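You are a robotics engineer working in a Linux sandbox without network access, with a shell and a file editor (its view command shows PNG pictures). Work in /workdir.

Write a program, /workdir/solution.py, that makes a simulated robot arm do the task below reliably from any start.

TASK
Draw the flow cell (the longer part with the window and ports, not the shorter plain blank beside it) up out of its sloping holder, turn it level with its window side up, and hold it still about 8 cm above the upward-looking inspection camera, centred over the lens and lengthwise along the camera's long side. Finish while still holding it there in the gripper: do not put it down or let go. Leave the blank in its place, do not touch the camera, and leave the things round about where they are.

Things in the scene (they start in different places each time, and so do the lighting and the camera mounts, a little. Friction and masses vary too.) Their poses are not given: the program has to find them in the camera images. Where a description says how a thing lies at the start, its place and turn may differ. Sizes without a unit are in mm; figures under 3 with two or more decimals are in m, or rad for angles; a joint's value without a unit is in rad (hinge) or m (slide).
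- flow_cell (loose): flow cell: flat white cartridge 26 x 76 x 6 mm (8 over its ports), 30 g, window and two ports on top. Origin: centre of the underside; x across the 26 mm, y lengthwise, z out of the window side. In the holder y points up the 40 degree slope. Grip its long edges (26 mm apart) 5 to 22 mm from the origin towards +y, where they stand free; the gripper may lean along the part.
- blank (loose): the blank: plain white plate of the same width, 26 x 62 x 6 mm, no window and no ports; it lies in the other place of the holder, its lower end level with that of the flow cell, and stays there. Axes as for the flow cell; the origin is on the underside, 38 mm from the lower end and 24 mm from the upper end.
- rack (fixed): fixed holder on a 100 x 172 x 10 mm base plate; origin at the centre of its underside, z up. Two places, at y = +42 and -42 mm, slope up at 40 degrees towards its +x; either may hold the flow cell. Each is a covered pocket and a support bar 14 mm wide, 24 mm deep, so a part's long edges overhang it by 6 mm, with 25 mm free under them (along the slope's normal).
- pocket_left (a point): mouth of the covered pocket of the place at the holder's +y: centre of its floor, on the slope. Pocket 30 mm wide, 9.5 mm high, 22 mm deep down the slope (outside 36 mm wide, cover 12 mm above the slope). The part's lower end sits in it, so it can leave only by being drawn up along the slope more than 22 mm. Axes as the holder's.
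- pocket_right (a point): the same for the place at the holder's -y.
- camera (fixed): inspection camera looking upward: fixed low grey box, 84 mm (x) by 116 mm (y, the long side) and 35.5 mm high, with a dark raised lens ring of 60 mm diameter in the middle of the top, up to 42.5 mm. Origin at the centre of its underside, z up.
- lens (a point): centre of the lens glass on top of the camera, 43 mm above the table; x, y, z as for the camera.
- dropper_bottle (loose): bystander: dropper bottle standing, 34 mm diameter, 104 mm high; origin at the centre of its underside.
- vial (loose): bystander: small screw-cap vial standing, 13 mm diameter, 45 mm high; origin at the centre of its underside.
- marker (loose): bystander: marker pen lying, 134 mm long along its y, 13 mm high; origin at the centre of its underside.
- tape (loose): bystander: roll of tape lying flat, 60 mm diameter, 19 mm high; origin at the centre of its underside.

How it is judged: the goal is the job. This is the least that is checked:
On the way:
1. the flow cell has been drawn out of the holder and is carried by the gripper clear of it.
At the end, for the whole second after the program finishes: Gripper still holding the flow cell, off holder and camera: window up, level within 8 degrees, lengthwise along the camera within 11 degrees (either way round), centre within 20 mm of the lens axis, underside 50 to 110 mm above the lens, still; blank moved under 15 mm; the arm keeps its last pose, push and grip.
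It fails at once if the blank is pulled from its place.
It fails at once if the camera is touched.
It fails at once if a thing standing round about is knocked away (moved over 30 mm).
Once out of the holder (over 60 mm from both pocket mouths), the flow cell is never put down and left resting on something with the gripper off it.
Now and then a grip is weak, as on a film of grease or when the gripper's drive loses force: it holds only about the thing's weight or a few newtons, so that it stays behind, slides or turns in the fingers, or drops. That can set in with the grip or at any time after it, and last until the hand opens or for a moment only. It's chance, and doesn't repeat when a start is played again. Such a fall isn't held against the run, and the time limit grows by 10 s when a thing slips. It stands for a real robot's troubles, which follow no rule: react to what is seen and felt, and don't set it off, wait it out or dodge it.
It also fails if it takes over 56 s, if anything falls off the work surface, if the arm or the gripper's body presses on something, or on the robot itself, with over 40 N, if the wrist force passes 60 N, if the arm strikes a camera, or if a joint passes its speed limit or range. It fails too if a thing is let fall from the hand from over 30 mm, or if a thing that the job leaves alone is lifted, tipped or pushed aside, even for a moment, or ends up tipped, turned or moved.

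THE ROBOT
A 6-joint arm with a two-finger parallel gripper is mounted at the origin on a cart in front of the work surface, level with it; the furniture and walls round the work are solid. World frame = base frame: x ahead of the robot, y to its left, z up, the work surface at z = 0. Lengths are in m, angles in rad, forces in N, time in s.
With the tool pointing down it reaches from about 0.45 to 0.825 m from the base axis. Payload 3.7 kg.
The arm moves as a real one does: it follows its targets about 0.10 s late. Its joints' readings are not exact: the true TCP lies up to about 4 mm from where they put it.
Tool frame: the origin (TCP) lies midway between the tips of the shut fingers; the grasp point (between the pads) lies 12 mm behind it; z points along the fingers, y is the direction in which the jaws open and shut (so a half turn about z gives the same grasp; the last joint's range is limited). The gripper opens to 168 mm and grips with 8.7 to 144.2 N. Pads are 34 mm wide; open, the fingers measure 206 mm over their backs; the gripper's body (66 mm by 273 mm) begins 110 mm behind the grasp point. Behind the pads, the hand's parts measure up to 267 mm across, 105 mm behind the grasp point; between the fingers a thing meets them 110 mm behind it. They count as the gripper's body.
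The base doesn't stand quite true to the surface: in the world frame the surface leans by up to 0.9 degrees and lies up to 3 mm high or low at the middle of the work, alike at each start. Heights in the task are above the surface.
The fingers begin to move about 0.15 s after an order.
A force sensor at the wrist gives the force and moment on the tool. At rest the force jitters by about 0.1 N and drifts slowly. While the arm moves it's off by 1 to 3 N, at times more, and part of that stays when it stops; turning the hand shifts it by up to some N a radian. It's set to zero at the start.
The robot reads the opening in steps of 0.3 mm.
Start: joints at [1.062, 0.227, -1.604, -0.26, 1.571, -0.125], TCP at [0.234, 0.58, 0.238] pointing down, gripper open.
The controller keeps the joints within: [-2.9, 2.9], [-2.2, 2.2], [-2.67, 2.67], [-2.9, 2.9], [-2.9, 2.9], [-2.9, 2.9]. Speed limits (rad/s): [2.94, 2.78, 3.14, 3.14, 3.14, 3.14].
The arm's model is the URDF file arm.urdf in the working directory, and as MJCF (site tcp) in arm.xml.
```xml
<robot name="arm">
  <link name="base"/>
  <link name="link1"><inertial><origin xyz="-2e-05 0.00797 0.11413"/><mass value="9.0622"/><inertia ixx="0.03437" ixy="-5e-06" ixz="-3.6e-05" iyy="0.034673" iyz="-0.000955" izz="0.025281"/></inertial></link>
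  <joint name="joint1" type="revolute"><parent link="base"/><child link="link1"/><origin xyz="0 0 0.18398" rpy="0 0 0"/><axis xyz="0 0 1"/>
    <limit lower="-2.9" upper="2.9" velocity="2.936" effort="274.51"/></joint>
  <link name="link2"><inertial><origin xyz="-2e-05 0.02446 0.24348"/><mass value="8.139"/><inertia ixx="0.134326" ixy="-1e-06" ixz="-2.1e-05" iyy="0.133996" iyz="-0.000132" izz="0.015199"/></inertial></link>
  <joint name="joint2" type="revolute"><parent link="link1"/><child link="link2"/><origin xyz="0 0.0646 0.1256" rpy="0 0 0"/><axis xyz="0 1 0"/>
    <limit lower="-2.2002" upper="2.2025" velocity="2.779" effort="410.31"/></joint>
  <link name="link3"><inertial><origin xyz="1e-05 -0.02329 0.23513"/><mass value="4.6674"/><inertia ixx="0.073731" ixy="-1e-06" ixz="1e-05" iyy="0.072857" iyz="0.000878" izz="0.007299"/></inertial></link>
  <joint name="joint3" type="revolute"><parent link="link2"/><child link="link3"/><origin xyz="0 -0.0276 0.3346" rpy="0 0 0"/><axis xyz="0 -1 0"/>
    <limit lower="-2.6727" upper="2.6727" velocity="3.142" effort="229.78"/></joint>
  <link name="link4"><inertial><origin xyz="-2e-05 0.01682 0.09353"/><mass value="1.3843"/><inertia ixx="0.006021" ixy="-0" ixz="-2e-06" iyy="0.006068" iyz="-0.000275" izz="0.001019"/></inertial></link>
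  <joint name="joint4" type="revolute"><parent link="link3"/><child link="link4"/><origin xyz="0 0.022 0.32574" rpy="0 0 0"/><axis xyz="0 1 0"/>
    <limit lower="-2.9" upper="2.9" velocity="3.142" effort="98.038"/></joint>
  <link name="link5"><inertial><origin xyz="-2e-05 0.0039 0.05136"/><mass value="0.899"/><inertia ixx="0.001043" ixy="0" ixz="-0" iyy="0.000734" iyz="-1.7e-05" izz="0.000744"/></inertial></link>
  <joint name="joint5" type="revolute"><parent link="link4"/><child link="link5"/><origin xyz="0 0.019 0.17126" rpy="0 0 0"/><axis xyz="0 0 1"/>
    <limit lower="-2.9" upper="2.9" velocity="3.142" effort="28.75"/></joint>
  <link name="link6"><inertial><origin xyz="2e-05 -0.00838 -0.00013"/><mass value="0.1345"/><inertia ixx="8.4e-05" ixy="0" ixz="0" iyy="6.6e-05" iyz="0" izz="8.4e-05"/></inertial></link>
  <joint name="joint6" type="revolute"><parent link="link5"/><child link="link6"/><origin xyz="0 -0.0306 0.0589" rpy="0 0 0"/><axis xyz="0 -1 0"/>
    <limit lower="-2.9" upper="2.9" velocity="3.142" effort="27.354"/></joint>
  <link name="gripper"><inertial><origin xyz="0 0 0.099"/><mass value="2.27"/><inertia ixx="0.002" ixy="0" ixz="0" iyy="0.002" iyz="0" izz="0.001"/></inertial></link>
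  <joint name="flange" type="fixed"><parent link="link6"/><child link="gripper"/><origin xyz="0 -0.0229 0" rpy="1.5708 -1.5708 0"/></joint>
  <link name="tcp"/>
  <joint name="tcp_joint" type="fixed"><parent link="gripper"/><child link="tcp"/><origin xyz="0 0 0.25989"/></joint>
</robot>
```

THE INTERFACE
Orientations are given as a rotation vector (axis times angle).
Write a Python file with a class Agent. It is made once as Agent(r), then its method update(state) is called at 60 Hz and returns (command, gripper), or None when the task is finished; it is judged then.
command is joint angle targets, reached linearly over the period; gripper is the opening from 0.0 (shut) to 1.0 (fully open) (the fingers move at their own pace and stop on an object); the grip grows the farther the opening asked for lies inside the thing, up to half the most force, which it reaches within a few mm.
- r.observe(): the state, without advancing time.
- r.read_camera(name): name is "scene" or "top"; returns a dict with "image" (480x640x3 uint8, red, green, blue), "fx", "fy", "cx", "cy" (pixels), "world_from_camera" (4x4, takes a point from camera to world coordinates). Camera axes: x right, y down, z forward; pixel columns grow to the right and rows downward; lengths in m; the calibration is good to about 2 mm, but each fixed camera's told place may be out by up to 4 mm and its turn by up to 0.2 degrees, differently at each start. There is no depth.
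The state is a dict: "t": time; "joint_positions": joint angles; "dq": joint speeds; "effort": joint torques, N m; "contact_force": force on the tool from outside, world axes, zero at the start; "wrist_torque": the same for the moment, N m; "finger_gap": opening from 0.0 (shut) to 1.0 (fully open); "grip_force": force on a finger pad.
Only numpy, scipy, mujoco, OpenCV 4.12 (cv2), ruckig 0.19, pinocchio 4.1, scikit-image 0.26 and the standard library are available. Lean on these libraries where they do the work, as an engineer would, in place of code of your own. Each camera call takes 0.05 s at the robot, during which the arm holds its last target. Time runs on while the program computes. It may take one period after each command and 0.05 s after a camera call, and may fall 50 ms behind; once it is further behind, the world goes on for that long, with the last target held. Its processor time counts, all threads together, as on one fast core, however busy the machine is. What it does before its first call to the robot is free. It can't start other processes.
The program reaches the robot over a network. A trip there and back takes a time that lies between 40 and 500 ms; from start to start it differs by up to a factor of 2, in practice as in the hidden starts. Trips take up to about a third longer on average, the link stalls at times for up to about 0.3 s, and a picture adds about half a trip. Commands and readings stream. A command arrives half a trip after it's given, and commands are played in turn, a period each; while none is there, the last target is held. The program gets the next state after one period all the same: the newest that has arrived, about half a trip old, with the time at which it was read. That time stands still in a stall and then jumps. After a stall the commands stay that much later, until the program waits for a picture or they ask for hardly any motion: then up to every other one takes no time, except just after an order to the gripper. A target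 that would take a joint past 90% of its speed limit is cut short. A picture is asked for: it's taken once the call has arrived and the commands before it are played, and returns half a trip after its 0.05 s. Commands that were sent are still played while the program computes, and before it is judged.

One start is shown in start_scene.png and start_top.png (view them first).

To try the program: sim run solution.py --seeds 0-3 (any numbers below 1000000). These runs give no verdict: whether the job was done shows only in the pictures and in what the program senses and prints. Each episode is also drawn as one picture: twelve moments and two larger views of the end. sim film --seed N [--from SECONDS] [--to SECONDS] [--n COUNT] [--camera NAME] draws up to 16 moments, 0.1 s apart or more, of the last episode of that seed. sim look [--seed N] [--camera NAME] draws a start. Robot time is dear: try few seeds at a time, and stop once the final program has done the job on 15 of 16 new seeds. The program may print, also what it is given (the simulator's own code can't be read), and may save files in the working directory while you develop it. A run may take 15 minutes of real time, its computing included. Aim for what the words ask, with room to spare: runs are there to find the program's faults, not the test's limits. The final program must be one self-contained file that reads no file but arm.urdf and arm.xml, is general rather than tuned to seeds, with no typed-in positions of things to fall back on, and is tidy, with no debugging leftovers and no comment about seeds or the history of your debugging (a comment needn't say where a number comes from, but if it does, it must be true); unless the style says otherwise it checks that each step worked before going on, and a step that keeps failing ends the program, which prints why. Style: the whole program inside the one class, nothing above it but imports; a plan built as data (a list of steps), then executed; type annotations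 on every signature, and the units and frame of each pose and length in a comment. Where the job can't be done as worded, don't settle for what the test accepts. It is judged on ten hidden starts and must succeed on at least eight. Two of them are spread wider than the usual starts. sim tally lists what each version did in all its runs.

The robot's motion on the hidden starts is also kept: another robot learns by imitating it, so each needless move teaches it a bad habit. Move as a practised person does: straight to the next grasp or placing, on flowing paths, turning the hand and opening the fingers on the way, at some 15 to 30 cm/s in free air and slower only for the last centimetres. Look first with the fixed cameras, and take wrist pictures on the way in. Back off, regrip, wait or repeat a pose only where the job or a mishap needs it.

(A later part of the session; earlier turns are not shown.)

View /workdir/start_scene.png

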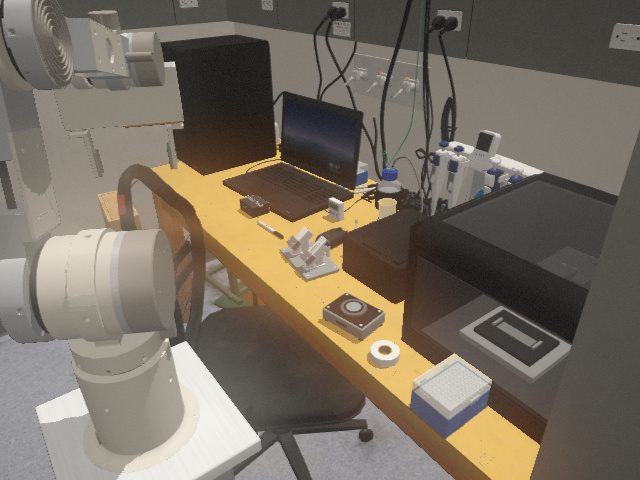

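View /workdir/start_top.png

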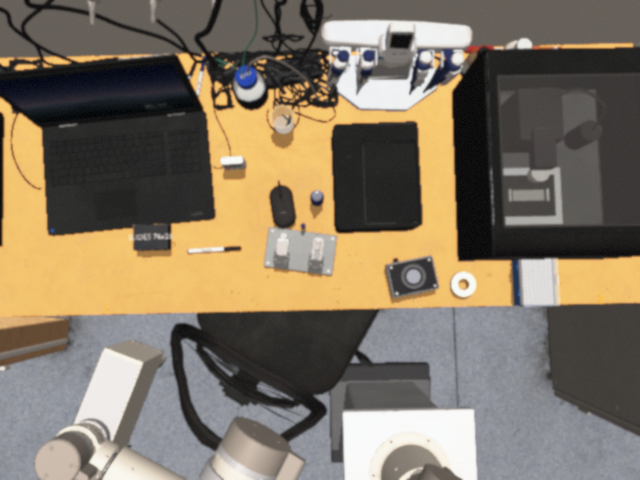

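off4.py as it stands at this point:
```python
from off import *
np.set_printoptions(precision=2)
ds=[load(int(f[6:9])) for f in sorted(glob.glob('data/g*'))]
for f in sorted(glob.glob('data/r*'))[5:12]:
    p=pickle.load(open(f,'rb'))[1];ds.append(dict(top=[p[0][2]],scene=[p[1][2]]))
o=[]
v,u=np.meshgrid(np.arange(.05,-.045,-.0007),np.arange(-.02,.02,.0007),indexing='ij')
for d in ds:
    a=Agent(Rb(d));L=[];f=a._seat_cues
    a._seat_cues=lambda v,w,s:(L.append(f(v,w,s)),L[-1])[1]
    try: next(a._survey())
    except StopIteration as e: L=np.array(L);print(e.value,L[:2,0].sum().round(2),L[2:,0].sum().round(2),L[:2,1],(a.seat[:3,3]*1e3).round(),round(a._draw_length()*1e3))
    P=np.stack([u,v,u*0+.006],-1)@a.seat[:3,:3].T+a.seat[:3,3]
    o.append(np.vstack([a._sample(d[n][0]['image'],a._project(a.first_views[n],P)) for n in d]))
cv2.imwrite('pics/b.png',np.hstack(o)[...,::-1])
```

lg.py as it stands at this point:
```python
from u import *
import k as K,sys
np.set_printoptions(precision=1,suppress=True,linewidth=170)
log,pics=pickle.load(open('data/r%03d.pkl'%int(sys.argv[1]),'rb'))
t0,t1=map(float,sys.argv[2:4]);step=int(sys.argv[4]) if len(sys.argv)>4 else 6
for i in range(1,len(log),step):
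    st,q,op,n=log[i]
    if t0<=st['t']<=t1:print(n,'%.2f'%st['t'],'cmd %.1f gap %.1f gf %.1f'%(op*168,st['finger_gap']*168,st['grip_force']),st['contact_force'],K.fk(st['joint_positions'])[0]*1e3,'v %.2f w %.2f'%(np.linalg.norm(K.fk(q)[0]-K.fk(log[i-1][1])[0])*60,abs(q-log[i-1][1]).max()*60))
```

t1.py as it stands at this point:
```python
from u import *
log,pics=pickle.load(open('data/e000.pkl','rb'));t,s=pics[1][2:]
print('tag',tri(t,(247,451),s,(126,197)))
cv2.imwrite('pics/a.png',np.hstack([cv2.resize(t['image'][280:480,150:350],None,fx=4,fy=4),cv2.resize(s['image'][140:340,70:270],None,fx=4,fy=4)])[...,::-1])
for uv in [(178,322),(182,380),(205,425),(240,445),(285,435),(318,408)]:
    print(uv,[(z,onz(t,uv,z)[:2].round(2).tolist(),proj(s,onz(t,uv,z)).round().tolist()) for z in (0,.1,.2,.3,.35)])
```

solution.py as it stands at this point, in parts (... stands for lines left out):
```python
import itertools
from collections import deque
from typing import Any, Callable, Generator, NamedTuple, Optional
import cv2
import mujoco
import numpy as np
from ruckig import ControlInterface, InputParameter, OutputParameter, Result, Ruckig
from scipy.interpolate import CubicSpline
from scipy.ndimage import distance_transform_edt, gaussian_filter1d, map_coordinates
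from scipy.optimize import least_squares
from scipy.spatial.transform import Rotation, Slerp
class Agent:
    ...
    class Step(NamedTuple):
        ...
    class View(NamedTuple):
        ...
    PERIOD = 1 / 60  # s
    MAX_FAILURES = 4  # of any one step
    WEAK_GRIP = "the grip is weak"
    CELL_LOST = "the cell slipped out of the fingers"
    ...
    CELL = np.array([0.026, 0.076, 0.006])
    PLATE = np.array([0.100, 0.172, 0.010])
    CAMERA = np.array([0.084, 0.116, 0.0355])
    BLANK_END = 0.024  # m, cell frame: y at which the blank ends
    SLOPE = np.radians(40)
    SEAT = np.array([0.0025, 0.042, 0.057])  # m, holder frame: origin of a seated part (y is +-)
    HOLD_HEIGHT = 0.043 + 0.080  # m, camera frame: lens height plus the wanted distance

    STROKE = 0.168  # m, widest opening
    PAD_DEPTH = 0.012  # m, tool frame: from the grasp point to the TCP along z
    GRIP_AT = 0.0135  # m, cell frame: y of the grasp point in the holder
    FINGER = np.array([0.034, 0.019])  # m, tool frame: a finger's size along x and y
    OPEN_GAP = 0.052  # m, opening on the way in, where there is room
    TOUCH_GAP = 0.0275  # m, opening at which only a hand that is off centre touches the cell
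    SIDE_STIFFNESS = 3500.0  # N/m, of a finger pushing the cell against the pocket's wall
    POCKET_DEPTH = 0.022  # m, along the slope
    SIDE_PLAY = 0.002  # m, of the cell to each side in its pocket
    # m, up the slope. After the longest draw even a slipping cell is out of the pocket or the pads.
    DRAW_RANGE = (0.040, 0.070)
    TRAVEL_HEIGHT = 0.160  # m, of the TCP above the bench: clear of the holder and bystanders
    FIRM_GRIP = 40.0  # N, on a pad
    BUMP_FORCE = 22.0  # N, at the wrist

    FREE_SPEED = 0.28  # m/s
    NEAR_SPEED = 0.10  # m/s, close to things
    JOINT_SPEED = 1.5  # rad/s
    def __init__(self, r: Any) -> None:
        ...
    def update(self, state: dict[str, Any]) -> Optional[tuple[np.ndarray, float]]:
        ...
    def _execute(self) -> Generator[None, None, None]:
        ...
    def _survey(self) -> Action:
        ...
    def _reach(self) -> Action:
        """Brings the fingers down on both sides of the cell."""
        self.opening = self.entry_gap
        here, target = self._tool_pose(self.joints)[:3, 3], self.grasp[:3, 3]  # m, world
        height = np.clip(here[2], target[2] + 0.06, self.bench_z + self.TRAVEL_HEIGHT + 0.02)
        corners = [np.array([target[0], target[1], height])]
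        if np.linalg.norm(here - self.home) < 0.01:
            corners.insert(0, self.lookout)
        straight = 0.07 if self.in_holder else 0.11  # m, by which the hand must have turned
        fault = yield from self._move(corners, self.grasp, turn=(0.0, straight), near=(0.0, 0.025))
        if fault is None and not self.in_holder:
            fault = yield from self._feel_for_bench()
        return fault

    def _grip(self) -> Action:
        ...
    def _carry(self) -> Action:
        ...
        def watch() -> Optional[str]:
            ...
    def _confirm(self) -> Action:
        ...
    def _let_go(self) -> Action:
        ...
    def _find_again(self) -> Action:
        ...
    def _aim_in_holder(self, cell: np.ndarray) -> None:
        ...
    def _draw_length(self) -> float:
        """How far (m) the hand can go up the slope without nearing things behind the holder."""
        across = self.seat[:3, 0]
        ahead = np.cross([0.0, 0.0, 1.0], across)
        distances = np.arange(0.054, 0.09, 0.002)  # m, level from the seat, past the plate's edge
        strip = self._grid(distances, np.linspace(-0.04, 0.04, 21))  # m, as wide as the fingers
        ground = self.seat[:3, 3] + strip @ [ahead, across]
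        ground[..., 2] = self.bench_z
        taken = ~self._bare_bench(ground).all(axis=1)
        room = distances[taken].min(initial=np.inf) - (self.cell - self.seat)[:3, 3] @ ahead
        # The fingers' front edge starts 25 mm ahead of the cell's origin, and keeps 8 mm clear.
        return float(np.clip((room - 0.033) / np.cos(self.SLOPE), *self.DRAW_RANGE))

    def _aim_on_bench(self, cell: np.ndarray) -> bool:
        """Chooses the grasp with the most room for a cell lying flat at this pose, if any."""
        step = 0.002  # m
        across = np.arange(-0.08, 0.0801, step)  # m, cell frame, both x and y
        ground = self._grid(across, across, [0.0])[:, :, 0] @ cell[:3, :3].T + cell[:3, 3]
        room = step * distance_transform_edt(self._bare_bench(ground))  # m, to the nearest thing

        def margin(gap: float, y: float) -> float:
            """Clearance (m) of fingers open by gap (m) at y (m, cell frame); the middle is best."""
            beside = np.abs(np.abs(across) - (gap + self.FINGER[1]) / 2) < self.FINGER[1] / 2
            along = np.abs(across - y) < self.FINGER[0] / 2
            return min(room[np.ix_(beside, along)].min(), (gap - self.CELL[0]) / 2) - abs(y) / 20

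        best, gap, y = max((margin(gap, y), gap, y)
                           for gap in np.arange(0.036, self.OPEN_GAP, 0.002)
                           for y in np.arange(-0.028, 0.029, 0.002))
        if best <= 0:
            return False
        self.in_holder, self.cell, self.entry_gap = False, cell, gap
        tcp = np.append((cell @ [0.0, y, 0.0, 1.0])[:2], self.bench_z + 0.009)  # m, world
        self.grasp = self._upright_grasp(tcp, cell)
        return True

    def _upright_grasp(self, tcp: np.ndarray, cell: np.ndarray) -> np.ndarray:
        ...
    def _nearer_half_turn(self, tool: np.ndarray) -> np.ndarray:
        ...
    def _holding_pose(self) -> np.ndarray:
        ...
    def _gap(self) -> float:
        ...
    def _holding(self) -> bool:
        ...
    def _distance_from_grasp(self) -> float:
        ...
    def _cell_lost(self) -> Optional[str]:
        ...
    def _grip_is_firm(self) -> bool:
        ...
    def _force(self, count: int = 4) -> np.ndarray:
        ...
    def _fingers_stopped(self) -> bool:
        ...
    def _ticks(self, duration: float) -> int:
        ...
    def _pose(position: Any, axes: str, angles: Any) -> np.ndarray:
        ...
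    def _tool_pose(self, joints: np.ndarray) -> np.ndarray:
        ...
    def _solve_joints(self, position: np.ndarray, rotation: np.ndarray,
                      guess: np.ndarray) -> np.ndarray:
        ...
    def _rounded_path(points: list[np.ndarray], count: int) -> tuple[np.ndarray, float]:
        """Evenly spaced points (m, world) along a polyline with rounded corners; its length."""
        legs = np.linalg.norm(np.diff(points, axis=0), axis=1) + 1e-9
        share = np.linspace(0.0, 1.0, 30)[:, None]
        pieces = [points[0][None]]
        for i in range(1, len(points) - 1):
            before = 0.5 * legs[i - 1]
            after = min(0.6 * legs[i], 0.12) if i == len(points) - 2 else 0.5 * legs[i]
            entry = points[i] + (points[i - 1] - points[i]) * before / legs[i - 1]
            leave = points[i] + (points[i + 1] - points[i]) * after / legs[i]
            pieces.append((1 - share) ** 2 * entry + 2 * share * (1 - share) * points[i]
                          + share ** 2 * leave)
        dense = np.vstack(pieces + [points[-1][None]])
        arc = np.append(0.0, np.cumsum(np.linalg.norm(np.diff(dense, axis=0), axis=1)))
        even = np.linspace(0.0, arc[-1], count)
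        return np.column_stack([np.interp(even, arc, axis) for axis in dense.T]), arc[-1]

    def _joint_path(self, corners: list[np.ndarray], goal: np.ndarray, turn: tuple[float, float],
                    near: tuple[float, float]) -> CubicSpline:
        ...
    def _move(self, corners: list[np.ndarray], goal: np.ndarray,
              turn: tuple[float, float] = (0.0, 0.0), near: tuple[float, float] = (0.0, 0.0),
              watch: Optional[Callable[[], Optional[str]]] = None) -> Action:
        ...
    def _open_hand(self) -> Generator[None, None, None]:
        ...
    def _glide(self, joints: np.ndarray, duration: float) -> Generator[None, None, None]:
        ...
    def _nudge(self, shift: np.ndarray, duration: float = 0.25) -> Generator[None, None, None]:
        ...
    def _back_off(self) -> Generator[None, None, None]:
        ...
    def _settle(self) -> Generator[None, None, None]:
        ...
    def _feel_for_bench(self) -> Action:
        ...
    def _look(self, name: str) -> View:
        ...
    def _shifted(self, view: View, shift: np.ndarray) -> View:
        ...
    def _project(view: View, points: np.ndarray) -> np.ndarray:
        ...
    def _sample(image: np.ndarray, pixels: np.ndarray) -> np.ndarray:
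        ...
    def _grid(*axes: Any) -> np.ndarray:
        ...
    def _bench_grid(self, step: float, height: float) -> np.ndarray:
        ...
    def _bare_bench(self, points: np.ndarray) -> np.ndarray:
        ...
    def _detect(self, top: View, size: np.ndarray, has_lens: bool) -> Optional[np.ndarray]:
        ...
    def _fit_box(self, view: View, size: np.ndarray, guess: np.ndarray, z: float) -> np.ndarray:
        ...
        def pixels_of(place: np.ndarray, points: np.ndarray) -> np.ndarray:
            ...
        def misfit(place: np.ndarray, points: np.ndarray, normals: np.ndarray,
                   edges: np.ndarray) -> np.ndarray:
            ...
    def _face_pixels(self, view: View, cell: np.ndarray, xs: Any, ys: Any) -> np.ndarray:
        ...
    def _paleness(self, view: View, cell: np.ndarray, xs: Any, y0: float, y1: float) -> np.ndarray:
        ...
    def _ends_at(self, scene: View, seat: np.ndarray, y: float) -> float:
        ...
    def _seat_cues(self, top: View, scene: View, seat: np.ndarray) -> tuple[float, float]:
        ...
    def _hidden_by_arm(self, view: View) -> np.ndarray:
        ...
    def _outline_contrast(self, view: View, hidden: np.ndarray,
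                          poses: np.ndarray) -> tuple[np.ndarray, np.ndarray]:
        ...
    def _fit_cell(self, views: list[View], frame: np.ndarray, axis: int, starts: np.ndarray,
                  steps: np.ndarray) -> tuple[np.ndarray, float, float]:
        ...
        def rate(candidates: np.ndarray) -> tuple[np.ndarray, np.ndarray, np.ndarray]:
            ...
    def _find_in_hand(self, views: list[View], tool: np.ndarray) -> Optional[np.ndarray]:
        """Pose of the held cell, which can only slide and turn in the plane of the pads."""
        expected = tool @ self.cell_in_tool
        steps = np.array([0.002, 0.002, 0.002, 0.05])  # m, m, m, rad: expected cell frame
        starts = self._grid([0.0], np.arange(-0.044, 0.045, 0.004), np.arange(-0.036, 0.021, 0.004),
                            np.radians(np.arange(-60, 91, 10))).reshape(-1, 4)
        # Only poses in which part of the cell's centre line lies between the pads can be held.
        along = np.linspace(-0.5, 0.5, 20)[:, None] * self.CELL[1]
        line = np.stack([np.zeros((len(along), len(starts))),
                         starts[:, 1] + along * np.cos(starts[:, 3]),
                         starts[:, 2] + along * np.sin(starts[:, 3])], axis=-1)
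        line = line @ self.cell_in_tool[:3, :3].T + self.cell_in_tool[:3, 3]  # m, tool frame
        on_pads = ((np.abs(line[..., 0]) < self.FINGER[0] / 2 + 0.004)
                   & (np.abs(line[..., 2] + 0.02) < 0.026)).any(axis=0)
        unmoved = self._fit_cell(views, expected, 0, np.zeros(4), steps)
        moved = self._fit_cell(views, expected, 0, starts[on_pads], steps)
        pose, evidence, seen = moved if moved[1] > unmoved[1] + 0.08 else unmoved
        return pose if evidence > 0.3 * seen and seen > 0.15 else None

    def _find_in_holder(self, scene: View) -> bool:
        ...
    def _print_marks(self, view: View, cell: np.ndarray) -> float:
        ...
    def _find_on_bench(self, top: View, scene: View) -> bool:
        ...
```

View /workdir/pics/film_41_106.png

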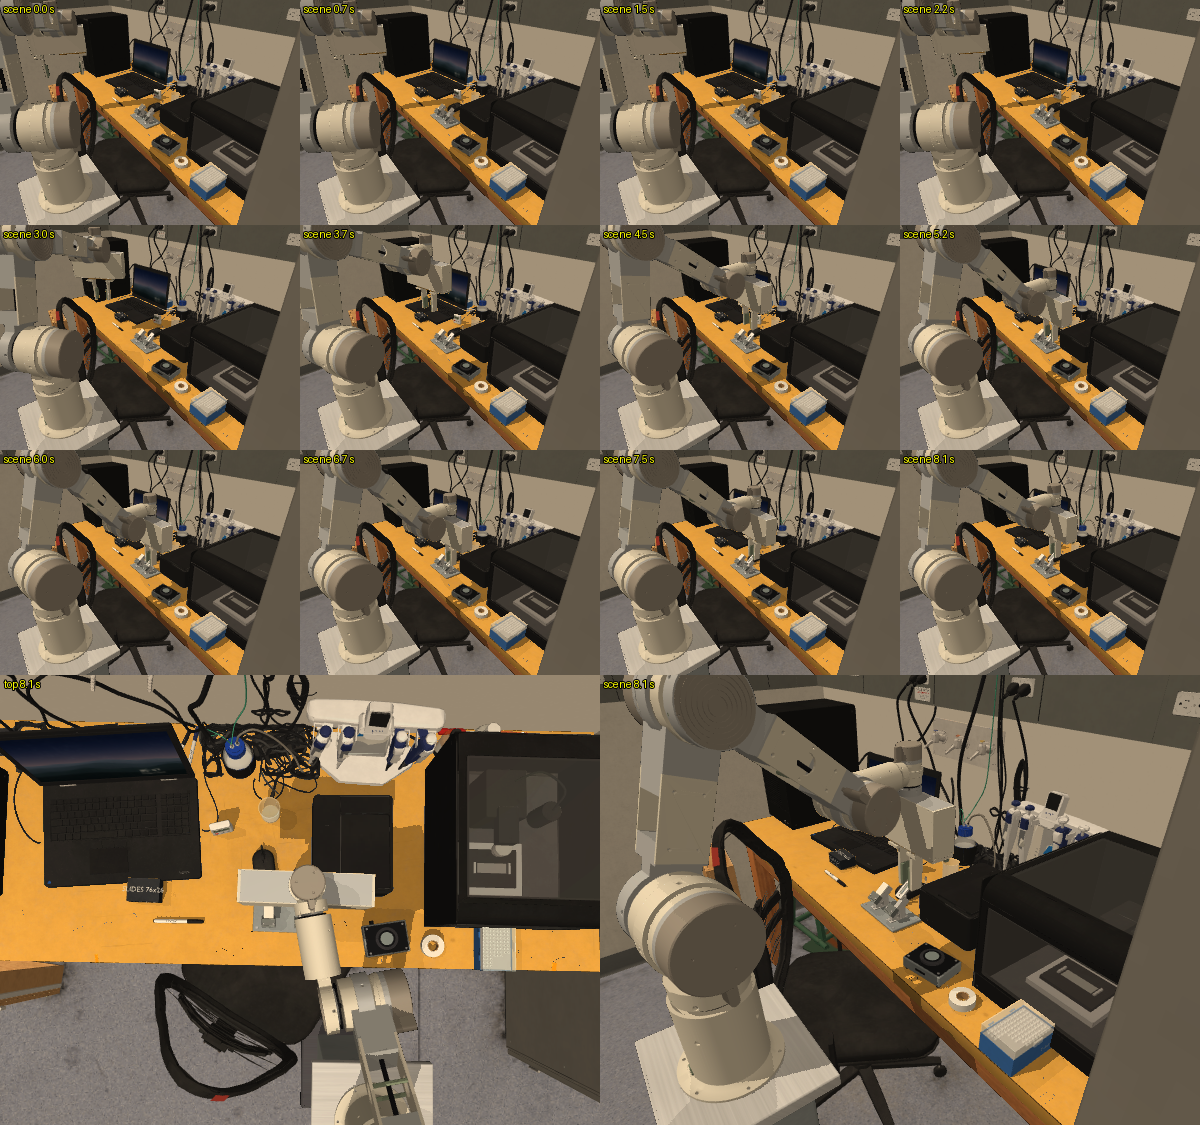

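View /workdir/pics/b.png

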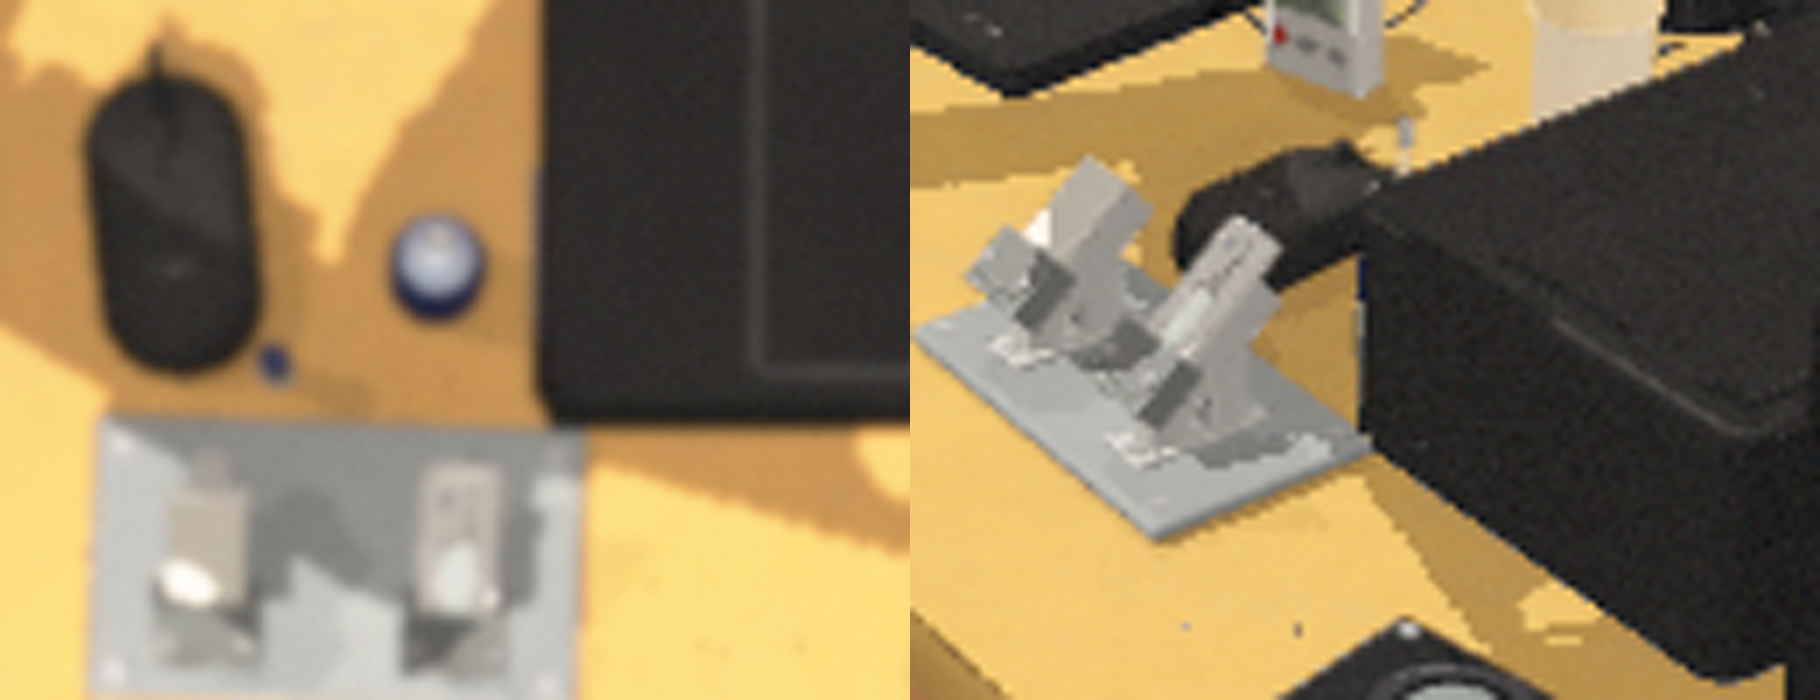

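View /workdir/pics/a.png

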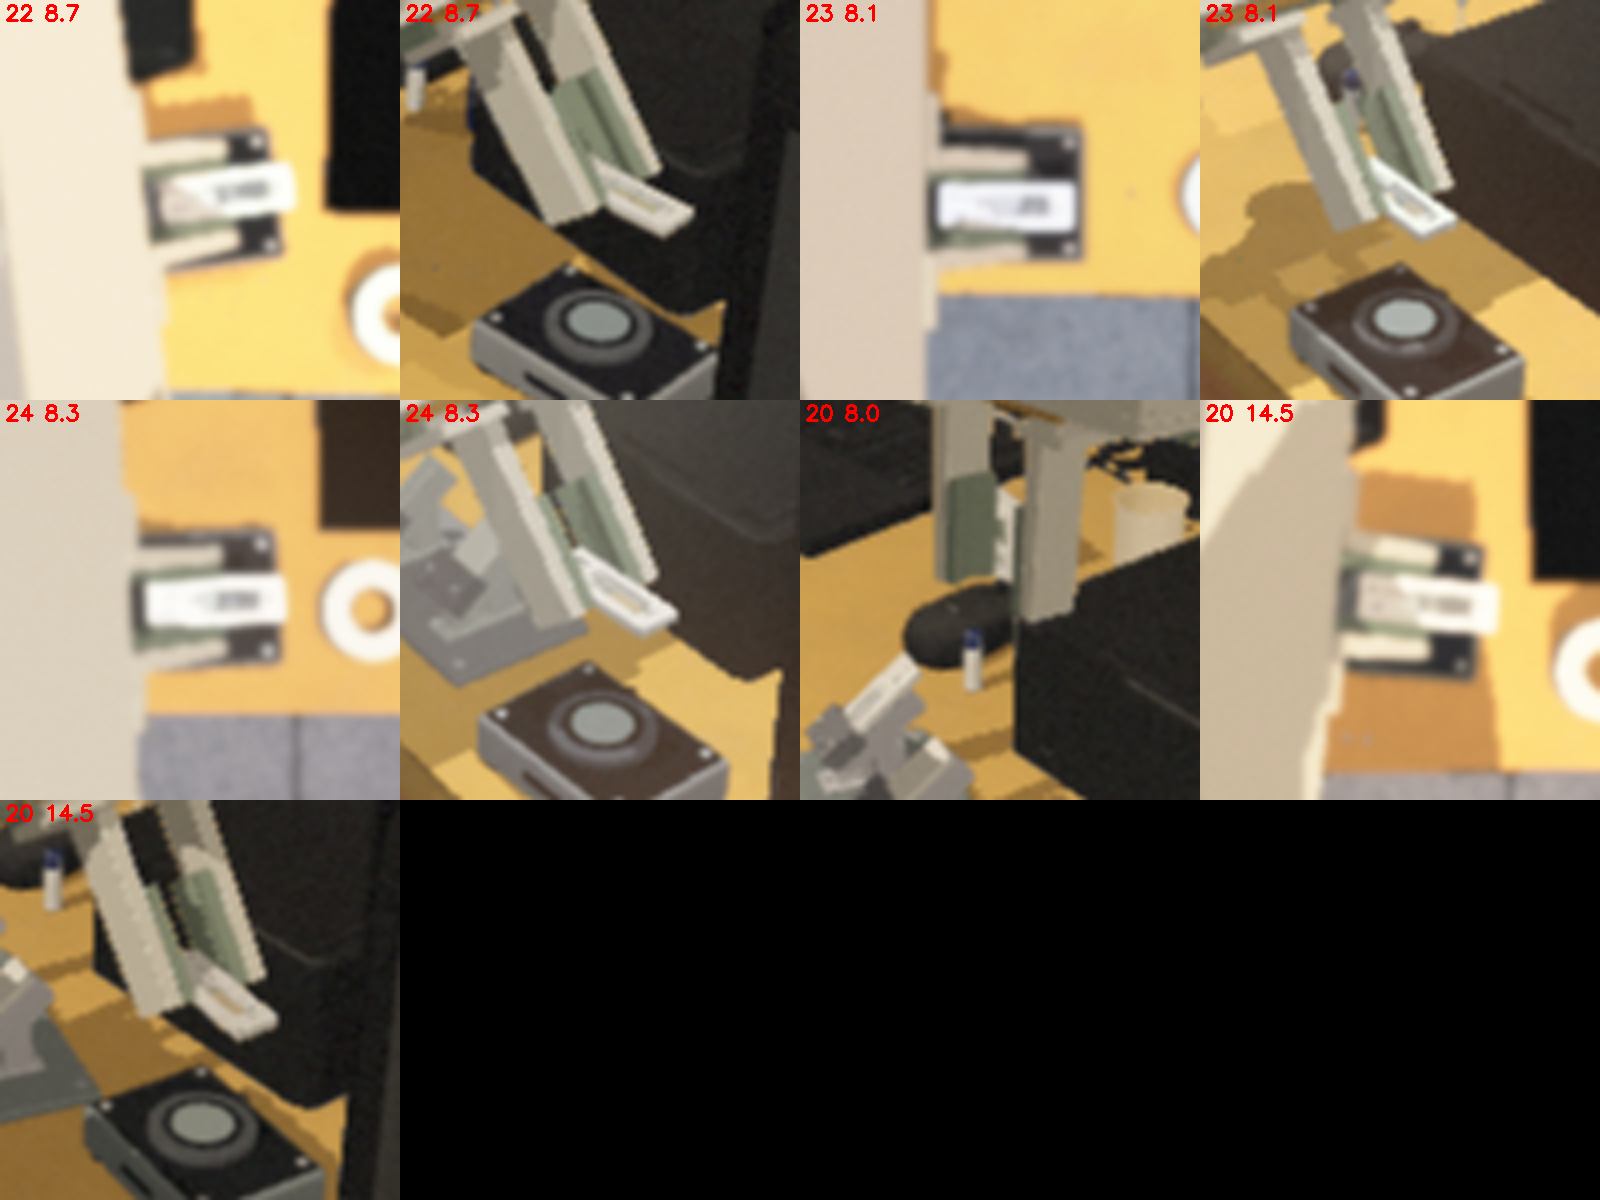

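```bash
cd /workdir; python3 - <<'E'
s=open('solution.py').read()
def rep(a,b):
    global s
    assert s.count(a)==1,(s.count(a),a);s=s.replace(a,b)
def between(a,b,new):
    global s
    i=s.index(a);j=s.index(b,i) if b else len(s);s=s[:i]+new+s[j:]
between('    # m, up the slope. After','    TRAVEL_HEIGHT','''    # m, up the slope. After a full draw even a slipping cell is out of the pocket or the pads.
    FULL_DRAW, SHORT_DRAW, LEAST_DRAW = 0.070, 0.040, 0.026
''')
between('        distances = np.arange(0.054','    def _aim_on_bench','''        distances = np.arange(0.052, 0.2, 0.002)  # m, level from the seat, past the plate's edge
        strip = self._grid(distances, np.linspace(-0.04, 0.04, 21))  # m, as wide as the fingers
        ground = self.seat[:3, 3] + strip @ [ahead, across]  # m, world
        ground[..., 2] = self.bench_z
        taken = ~self._bare_bench(ground)
        room = distances[taken.any(axis=1)].min(initial=np.inf)  # m
        room -= (self.cell - self.seat)[:3, 3] @ ahead
        # A short draw passes over small things. One that fills the strip's length may be a wall.
        shortest = self.LEAST_DRAW if taken[distances > 0.07].all(axis=0).any() else self.SHORT_DRAW
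        # The fingers' front edge starts 24 mm ahead of the cell's origin, and keeps 9 mm clear.
        return float(np.clip((room - 0.033) / np.cos(self.SLOPE), shortest, self.FULL_DRAW))

''')
rep('GRIP_AT = 0.0135','GRIP_AT = 0.012')
rep('''            after = min(0.6 * legs[i], 0.12) if i == len(points) - 2 else 0.5 * legs[i]
''','''            last = i == len(points) - 2
            after = min(0.6 * legs[i], 0.12) if last else min(0.5 * legs[i], 1.3 * before)
''')
rep('''        return pose if evidence > 0.3 * seen and seen > 0.15 else None
''','''        if seen < 0.55 and pose is unmoved[0]:  # too little shows to measure a slight turn
            pose[:3, :3] = expected[:3, :3]
        return pose if evidence > 0.3 * seen and seen > 0.15 else None
''')
open('solution.py','w').write(s)
E
python3 off4.py | awk '{print $NF}' | tr '\n' ' '; awk 'length>100{print FNR}' solution.py; cat solution.py dbg_tail.py > dbg.py; sim run dbg.py --seeds 106; python3 lg.py 25 5 8 5
```

```text
70 46 70 70 70 51 70 70 26 70 70 70 40 70 70 70 70 70 64 69 70 seed 106: ran (11.6 s, 0.06 s of it while the program computed)
  peaks (forces smoothed over 0.04 s; joint_speed as a share of its limit): {'wrist_N': 4.97, 'joint_speed': 0.48}
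  printed:
    survey@0.0 reach@0.0 grip@4.2 carry@5.7 confirm@8.5 
    fit [-0.6 -4.7  1. ] [ 0.6 -0.   0. ] [0.65 0.8 ]
    
    fit [-0.6 -5.1  1.1] [0.9 0.  0. ] [0.65 0.8 ]
    The cell is seen 5 mm off the lens axis, +1 mm off its height and 0.6 degrees off level.
    Done: the flow cell is held over the inspection camera.
    saved 25 seat [0.538 0.193 0.063] cam [ 0.475 -0.03   0.006]
seed 106 drawn, picture: /workdir/pics/film_45_106.png
1 run
grip 5.01 cmd 27.5 gap 30.6 gf 0.0 [ 0.5 -0.4  0.2] [545.4 193.4  61.9] v 0.00 w 0.00
grip 5.09 cmd 27.5 gap 28.0 gf 0.1 [ 0.7 -0.3  0.2] [545.3 193.4  61.8] v 0.00 w 0.00
grip 5.17 cmd 0.0 gap 27.7 gf 0.1 [ 0.5 -0.1  0.3] [545.3 193.4  61.7] v 0.00 w 0.00
grip 5.23 cmd 0.0 gap 27.5 gf 0.1 [ 0.5 -0.2  0.4] [545.2 193.4  61.5] v 0.00 w 0.00
grip 5.34 cmd 0.0 gap 27.5 gf 0.1 [0.4 0.  0.3] [545.1 193.4  61.4] v 0.00 w 0.00
grip 5.42 cmd 0.0 gap 27.5 gf 0.1 [ 0.5 -0.   0.4] [545.1 193.4  61.3] v 0.00 w 0.00
grip 5.48 cmd 0.0 gap 27.5 gf 0.1 [ 0.4 -0.1  0.2] [545.1 193.4  61.3] v 0.00 w 0.00
grip 5.59 cmd 0.0 gap 27.5 gf 0.1 [ 0.5 -0.1  0.3] [545.1 193.4  61.3] v 0.00 w 0.00
grip 5.67 cmd 0.0 gap 25.9 gf 17.6 [-0.2 -0.6  0.8] [545.  193.4  61.3] v 0.00 w 0.00
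carry 5.74 cmd 0.0 gap 25.4 gf 72.1 [-0.  -0.2  0.9] [545.  193.4  61.3] v 0.00 w 0.00
carry 5.84 cmd 0.0 gap 25.4 gf 72.1 [-0.  -0.1  0.9] [545.  193.4  61.3] v 0.01 w 0.02
carry 5.92 cmd 0.0 gap 25.4 gf 72.1 [ 0.1 -0.2  1. ] [545.  193.4  61.3] v 0.02 w 0.06
carry 6.01 cmd 0.0 gap 25.4 gf 72.1 [-0.  -0.1  0.9] [545.  193.4  61.3] v 0.04 w 0.12
carry 6.08 cmd 0.0 gap 25.4 gf 72.1 [0.  0.1 1. ] [545.  193.4  61.3] v 0.06 w 0.18
carry 6.17 cmd 0.0 gap 25.4 gf 72.1 [ 0.  -0.1  0.9] [545.  193.4  61.3] v 0.08 w 0.24
carry 6.22 cmd 0.0 gap 25.4 gf 72.1 [ 0.  -0.1  0.9] [545.  193.4  61.3] v 0.09 w 0.31
carry 6.34 cmd 0.0 gap 25.4 gf 72.1 [-0.8 -0.2  0. ] [545.1 193.3  61.3] v 0.10 w 0.33
carry 6.42 cmd 0.0 gap 25.4 gf 72.1 [-0.1 -0.2 -0.6] [546.5 193.2  62.5] v 0.10 w 0.32
carry 6.51 cmd 0.0 gap 25.4 gf 72.1 [-0.5 -0.9 -0.7] [549.7 193.2  65.2] v 0.10 w 0.31
carry 6.59 cmd 0.0 gap 25.4 gf 72.1 [ 0.2 -0.1 -0.7] [554.  193.2  69.1] v 0.10 w 0.32
carry 6.67 cmd 0.0 gap 25.4 gf 72.1 [ 0.5 -0.9 -1.3] [558.5 193.   74.2] v 0.11 w 0.35
carry 6.75 cmd 0.0 gap 25.4 gf 72.1 [ 1.4 -0.3 -1. ] [561.6 192.8  80.4] v 0.13 w 0.38
carry 6.84 cmd 0.0 gap 25.4 gf 72.1 [ 1.3 -0.2 -0.1] [563.8 192.8  89.6] v 0.14 w 0.34
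carry 6.89 cmd 0.0 gap 25.4 gf 72.1 [ 0.5 -0.3 -0.1] [564.3 192.8  94.9] v 0.17 w 0.45
carry 7.01 cmd 0.0 gap 25.4 gf 72.1 [ 0.8 -0.3 -0.4] [564.5 192.9 107.3] v 0.23 w 1.07
carry 7.08 cmd 0.0 gap 25.4 gf 72.1 [ 0.3 -0.5 -0.3] [564.5 192.9 115.4] v 0.23 w 1.50
carry 7.17 cmd 0.0 gap 25.4 gf 72.1 [ 0.6 -0.  -0.9] [564.2 192.6 124.8] v 0.19 w 1.51
carry 7.26 cmd 0.0 gap 25.4 gf 72.1 [0.6 1.7 0.5] [562.6 189.5 135.4] v 0.18 w 1.51
carry 7.34 cmd 0.0 gap 25.4 gf 72.1 [0.8 1.6 1.3] [559.8 181.7 144.6] v 0.17 w 1.51
carry 7.40 cmd 0.0 gap 25.4 gf 72.1 [1.7 1.1 1.7] [556.4 172.3 149.2] v 0.16 w 1.50
carry 7.51 cmd 0.0 gap 25.4 gf 72.1 [ 1.6 -0.9  0.4] [546.9 148.6 153.1] v 0.16 w 1.50
carry 7.59 cmd 0.0 gap 25.4 gf 72.1 [ 0.  -0.5  0.5] [541.  131.7 154. ] v 0.16 w 1.50
carry 7.67 cmd 0.0 gap 25.4 gf 72.1 [ 1.5 -1.1  1.5] [535.5 117.  152.9] v 0.16 w 1.51
carry 7.75 cmd 0.0 gap 25.4 gf 72.1 [ 1.4  0.4 -0.5] [530.5 105.4 150.7] v 0.16 w 1.51
carry 7.84 cmd 0.0 gap 25.4 gf 72.1 [ 0.1  0.4 -0.2] [525.1  92.2 148.2] v 0.17 w 1.51
carry 7.92 cmd 0.0 gap 25.4 gf 72.1 [-0.7  0.8 -0.1] [520.   80.6 145.7] v 0.18 w 1.43
carry 8.00 cmd 0.0 gap 25.4 gf 72.1 [ 0.3  1.  -1.2] [515.1  70.2 142.7] v 0.17 w 1.21
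```

```bash
cd /workdir; sim run solution.py --seeds 2000-2007 | grep -v printed | sed 's/ (forces smoothed.*limit)//'
```

```text
seed 2000: ran (10.32 s, 0.42 s of it while the program computed)
  peaks: {'wrist_N': 2.34, 'joint_speed': 0.44}
    The cell is seen 6 mm off the lens axis, +4 mm off its height and 0.9 degrees off level.
    Done: the flow cell is held over the inspection camera.
seed 2001: ran (11.48 s, 0.28 s of it while the program computed)
  peaks: {'wrist_N': 5.68, 'joint_speed': 0.41}
    The cell is seen 5 mm off the lens axis, +2 mm off its height and 3.6 degrees off level.
    Done: the flow cell is held over the inspection camera.
seed 2002: ran (10.96 s, 0.43 s of it while the program computed)
  peaks: {'wrist_N': 12.34, 'joint_speed': 0.43}
    The cell is seen 2 mm off the lens axis, +1 mm off its height and 2.4 degrees off level.
    Done: the flow cell is held over the inspection camera.
seed 2003: ran (10.87 s, 0.34 s of it while the program computed)
  peaks: {'wrist_N': 2.33, 'joint_speed': 0.4}
    The cell is seen 4 mm off the lens axis, -2 mm off its height and 0.3 degrees off level.
    Done: the flow cell is held over the inspection camera.
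seed 2004: ran (13.42 s, 0.38 s of it while the program computed)
  peaks: {'wrist_N': 2.27, 'joint_speed': 0.4}
    Step 'carry' failed at 5.9 s: the grip is weak.
    The cell is seen 6 mm off the lens axis, +2 mm off its height and 0.1 degrees off level.
    Done: the flow cell is held over the inspection camera.
seed 2005: ran (9.92 s, 0.32 s of it while the program computed)
  peaks: {'wrist_N': 8.65, 'joint_speed': 0.48}
    The cell is seen 2 mm off the lens axis, -0 mm off its height and 3.2 degrees off level.
    Done: the flow cell is held over the inspection camera.
seed 2006: ran (13.43 s, 0.35 s of it while the program computed)
  peaks: {'wrist_N': 12.03, 'joint_speed': 0.48}
    Step 'carry' failed at 5.6 s: the grip is weak.
    The cell is seen 6 mm off the lens axis, +3 mm off its height and 0.7 degrees off level.
    Done: the flow cell is held over the inspection camera.
seed 2007: ran (9.67 s, 0.19 s of it while the program computed)
  peaks: {'wrist_N': 3.97, 'joint_speed': 0.42}
    The cell is seen 2 mm off the lens axis, +1 mm off its height and 1.3 degrees off level.
    Done: the flow cell is held over the inspection camera.
seed 2000 drawn, picture: /workdir/pics/film_53_2000.png
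seed 2001 drawn, picture: /workdir/pics/film_53_2001.png
seed 2002 drawn, picture: /workdir/pics/film_53_2002.png
seed 2003 drawn, picture: /workdir/pics/film_53_2003.png
seed 2004 drawn, picture: /workdir/pics/film_53_2004.png
seed 2005 drawn, picture: /workdir/pics/film_53_2005.png
seed 2006 drawn, picture: /workdir/pics/film_53_2006.png
seed 2007 drawn, picture: /workdir/pics/film_53_2007.png
8 run
```

```bash
cd /workdir; sim run solution.py --seeds 2008-2015 | grep -v printed | sed 's/ (forces smoothed.*limit)//'
python3 - <<'E'
import cv2,glob,numpy as np
o=[]
for s in range(2000,2016):
    im=cv2.imread(glob.glob('pics/film_*_%d.png'%s)[0])
    t=np.hstack([im[850:990,170:450],im[850:990,830:990]]);t=cv2.resize(t,None,fx=1.4,fy=1.4,interpolation=cv2.INTER_CUBIC);cv2.putText(t,str(s),(3,15),0,.5,(255,255,255),2);o.append(t)
o+=[o[0]*0]*2
cv2.imwrite('pics/a.png',np.vstack([np.hstack(o[i:i+3]) for i in range(0,18,3)]))
E
```

View /workdir/pics/a.png

```text
seed 2008: ran (11.42 s, 0.42 s of it while the program computed)
  peaks: {'wrist_N': 3.39, 'joint_speed': 0.48}
    The cell is seen 4 mm off the lens axis, +1 mm off its height and 2.6 degrees off level.
    Done: the flow cell is held over the inspection camera.
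seed 2009: ran (13.81 s, 0.49 s of it while the program computed)
  peaks: {'wrist_N': 4.32, 'joint_speed': 0.48}
    Step 'carry' failed at 6.3 s: the grip is weak.
    The cell is seen 1 mm off the lens axis, -1 mm off its height and 3.7 degrees off level.
    Done: the flow cell is held over the inspection camera.
seed 2010: ran (11.1 s, 0.79 s of it while the program computed)
  peaks: {'wrist_N': 4.16, 'joint_speed': 0.48}
    The cell is seen 1 mm off the lens axis, +1 mm off its height and 4.4 degrees off level.
    Done: the flow cell is held over the inspection camera.
seed 2011: ran (10.55 s, 0.71 s of it while the program computed)
  peaks: {'wrist_N': 2.29, 'joint_speed': 0.48}
    The cell is seen 3 mm off the lens axis, +0 mm off its height and 1.1 degrees off level.
    Done: the flow cell is held over the inspection camera.
seed 2012: ran (11.17 s, 0.29 s of it while the program computed)
  peaks: {'wrist_N': 2.22, 'joint_speed': 0.48}
    The cell is seen 4 mm off the lens axis, -1 mm off its height and 0.4 degrees off level.
    Done: the flow cell is held over the inspection camera.
seed 2013: ran (11.81 s, 0.32 s of it while the program computed)
  peaks: {'wrist_N': 4.87, 'joint_speed': 0.48}
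    The cell is seen 5 mm off the lens axis, +2 mm off its height and 0.3 degrees off level.
    Done: the flow cell is held over the inspection camera.
seed 2014: ran (10.08 s)
  peaks: {'wrist_N': 5.66, 'joint_speed': 0.48}
    The cell is seen 5 mm off the lens axis, -1 mm off its height and 0.7 degrees off level.
    Done: the flow cell is held over the inspection camera.
seed 2015: ran (9.71 s)
  peaks: {'wrist_N': 2.41, 'joint_speed': 0.48}
    The cell is seen 5 mm off the lens axis, +3 mm off its height and 1.6 degrees off level.
    Done: the flow cell is held over the inspection camera.
seed 2008 drawn, picture: /workdir/pics/film_61_2008.png
seed 2009 drawn, picture: /workdir/pics/film_61_2009.png
seed 2010 drawn, picture: /workdir/pics/film_61_2010.png
seed 2011 drawn, picture: /workdir/pics/film_61_2011.png
seed 2012 drawn, picture: /workdir/pics/film_61_2012.png
seed 2013 drawn, picture: /workdir/pics/film_61_2013.png
seed 2014 drawn, picture: /workdir/pics/film_61_2014.png
seed 2015 drawn, picture: /workdir/pics/film_61_2015.png
8 run
```

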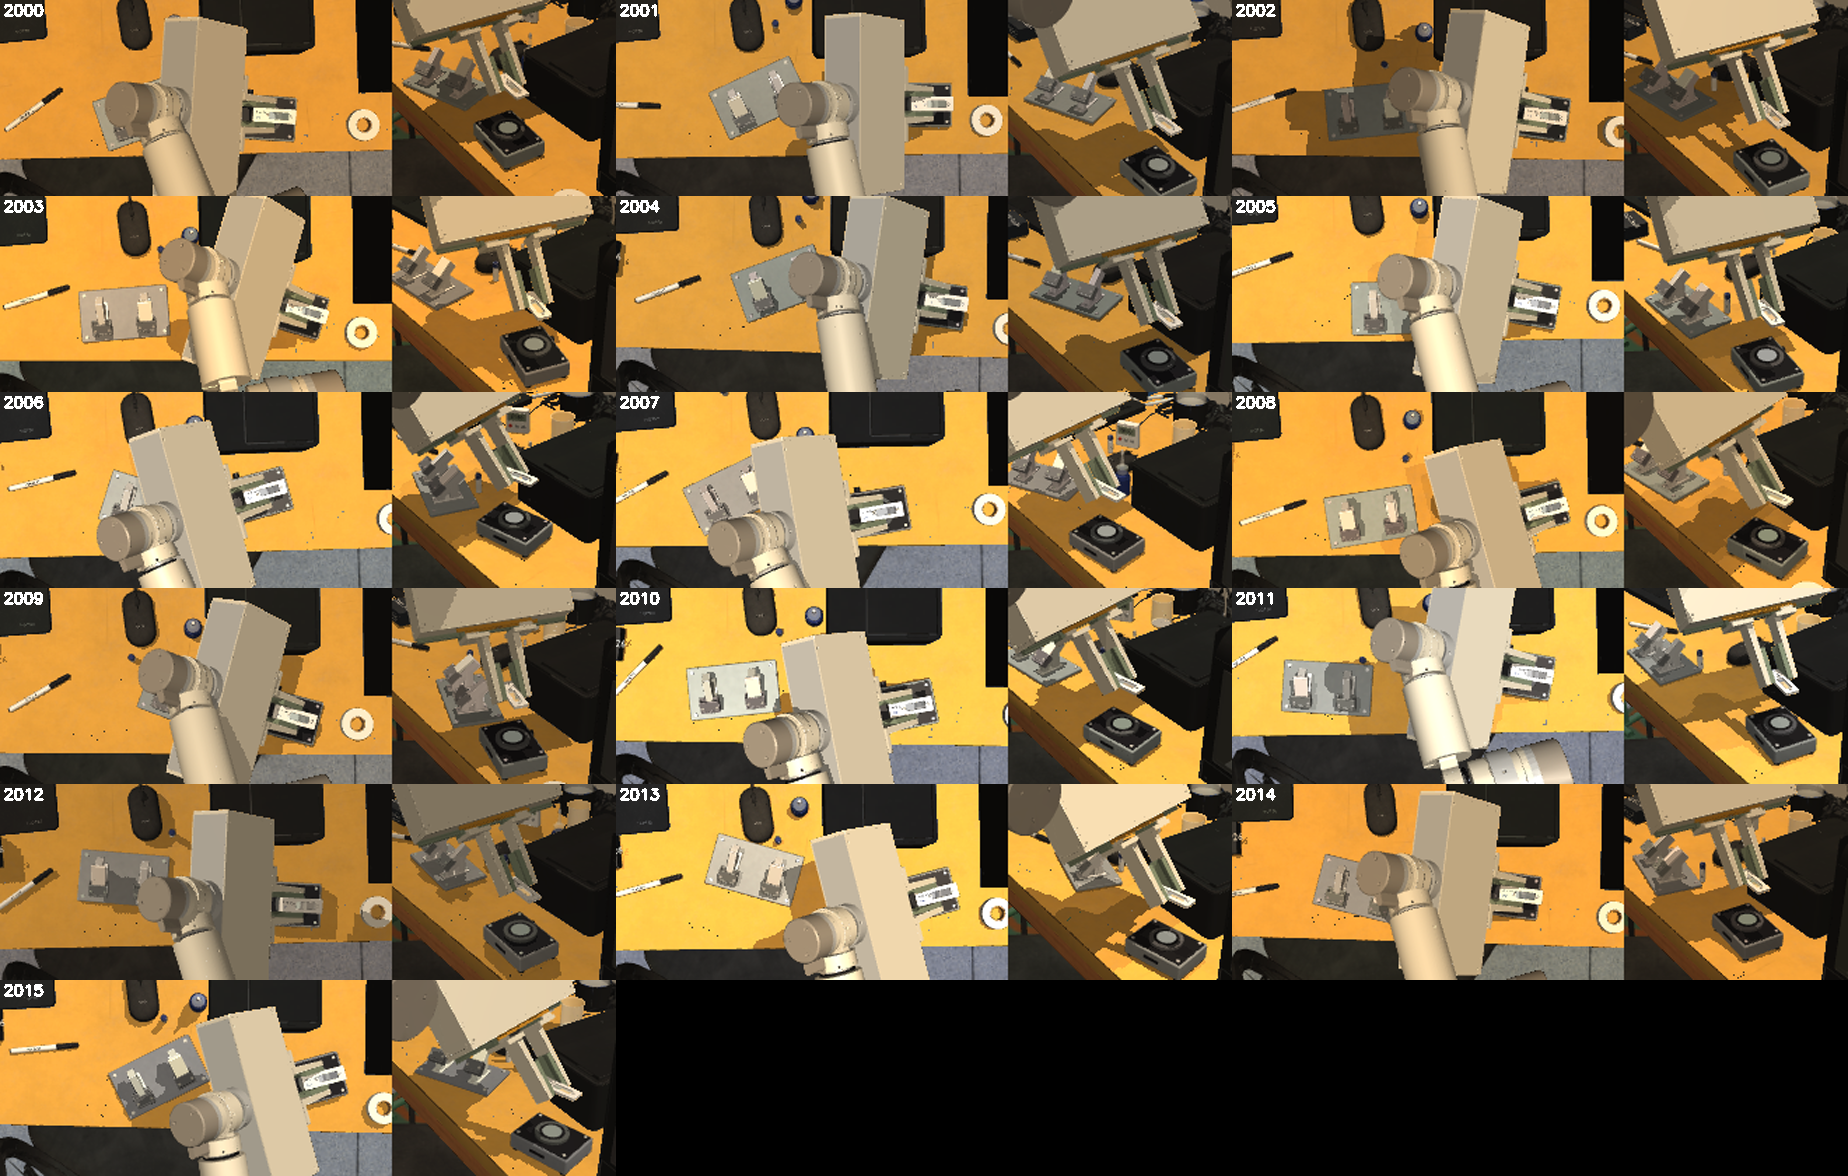

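```bash
cd /workdir; sim tally; mkdir -p dev; for f in *.py *.sh *.pkl data; do [ "$f" != solution.py ] && mv "$f" dev/; done; rm -rf __pycache__; ls; grep -niE "seed|debug|lambda" solution.py
```

```text
versions 1-7: 30 runs
version 8, tam_drop.py: 1 runs, on seeds 12; peak wrist force 4 N, highest fall 90 mm, largest shift of a thing to be left alone 0 mm
version 9, tam_turn.py: 1 runs, on seeds 11; peak wrist force 37 N, highest fall 39 mm, largest shift of a thing to be left alone 200 mm
version 10, tam_drop.py: 1 runs, on seeds 12; peak wrist force 60 N, highest fall 90 mm, largest shift of a thing to be left alone 0 mm
version 11, tam_turn.py: 1 runs, on seeds 8; peak wrist force 6 N, highest fall 63 mm, largest shift of a thing to be left alone 0 mm
version 12, tam_drop.py: 2 runs, on seeds 3,12; peak wrist force 49 N, highest fall 98 mm, largest shift of a thing to be left alone 0 mm
version 13, tam_tilt.py: 1 runs, on seeds 8; peak wrist force 6 N, highest fall 0 mm, largest shift of a thing to be left alone 0 mm
version 14, tam_drop.py: 1 runs, on seeds 3; peak wrist force 24 N, highest fall 83 mm, largest shift of a thing to be left alone 0 mm
version 15, tam_behind.py: 1 runs, on seeds 111; peak wrist force 7 N, highest fall 0 mm, largest shift of a thing to be left alone 0 mm
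version 16, tam_drop.py: 1 runs, on seeds 12; peak wrist force 19 N, highest fall 98 mm, largest shift of a thing to be left alone 0 mm
version 17, dbg.py: 4 runs, on seeds 106,118,127,132; peak wrist force 105 N, highest fall 0 mm, largest shift of a thing to be left alone 0 mm
version 18, dbg.py: 1 runs, on seeds 106; peak wrist force 5 N, highest fall 0 mm, largest shift of a thing to be left alone 0 mm
version 19, solution.py as it stands: 16 runs, on seeds 2000-2015; peak wrist force 12 N, highest fall 1 mm, largest shift of a thing to be left alone 0 mm
arm.urdf
arm.xml
dev
pics
solution.py
start_scene.png
start_top.png
```

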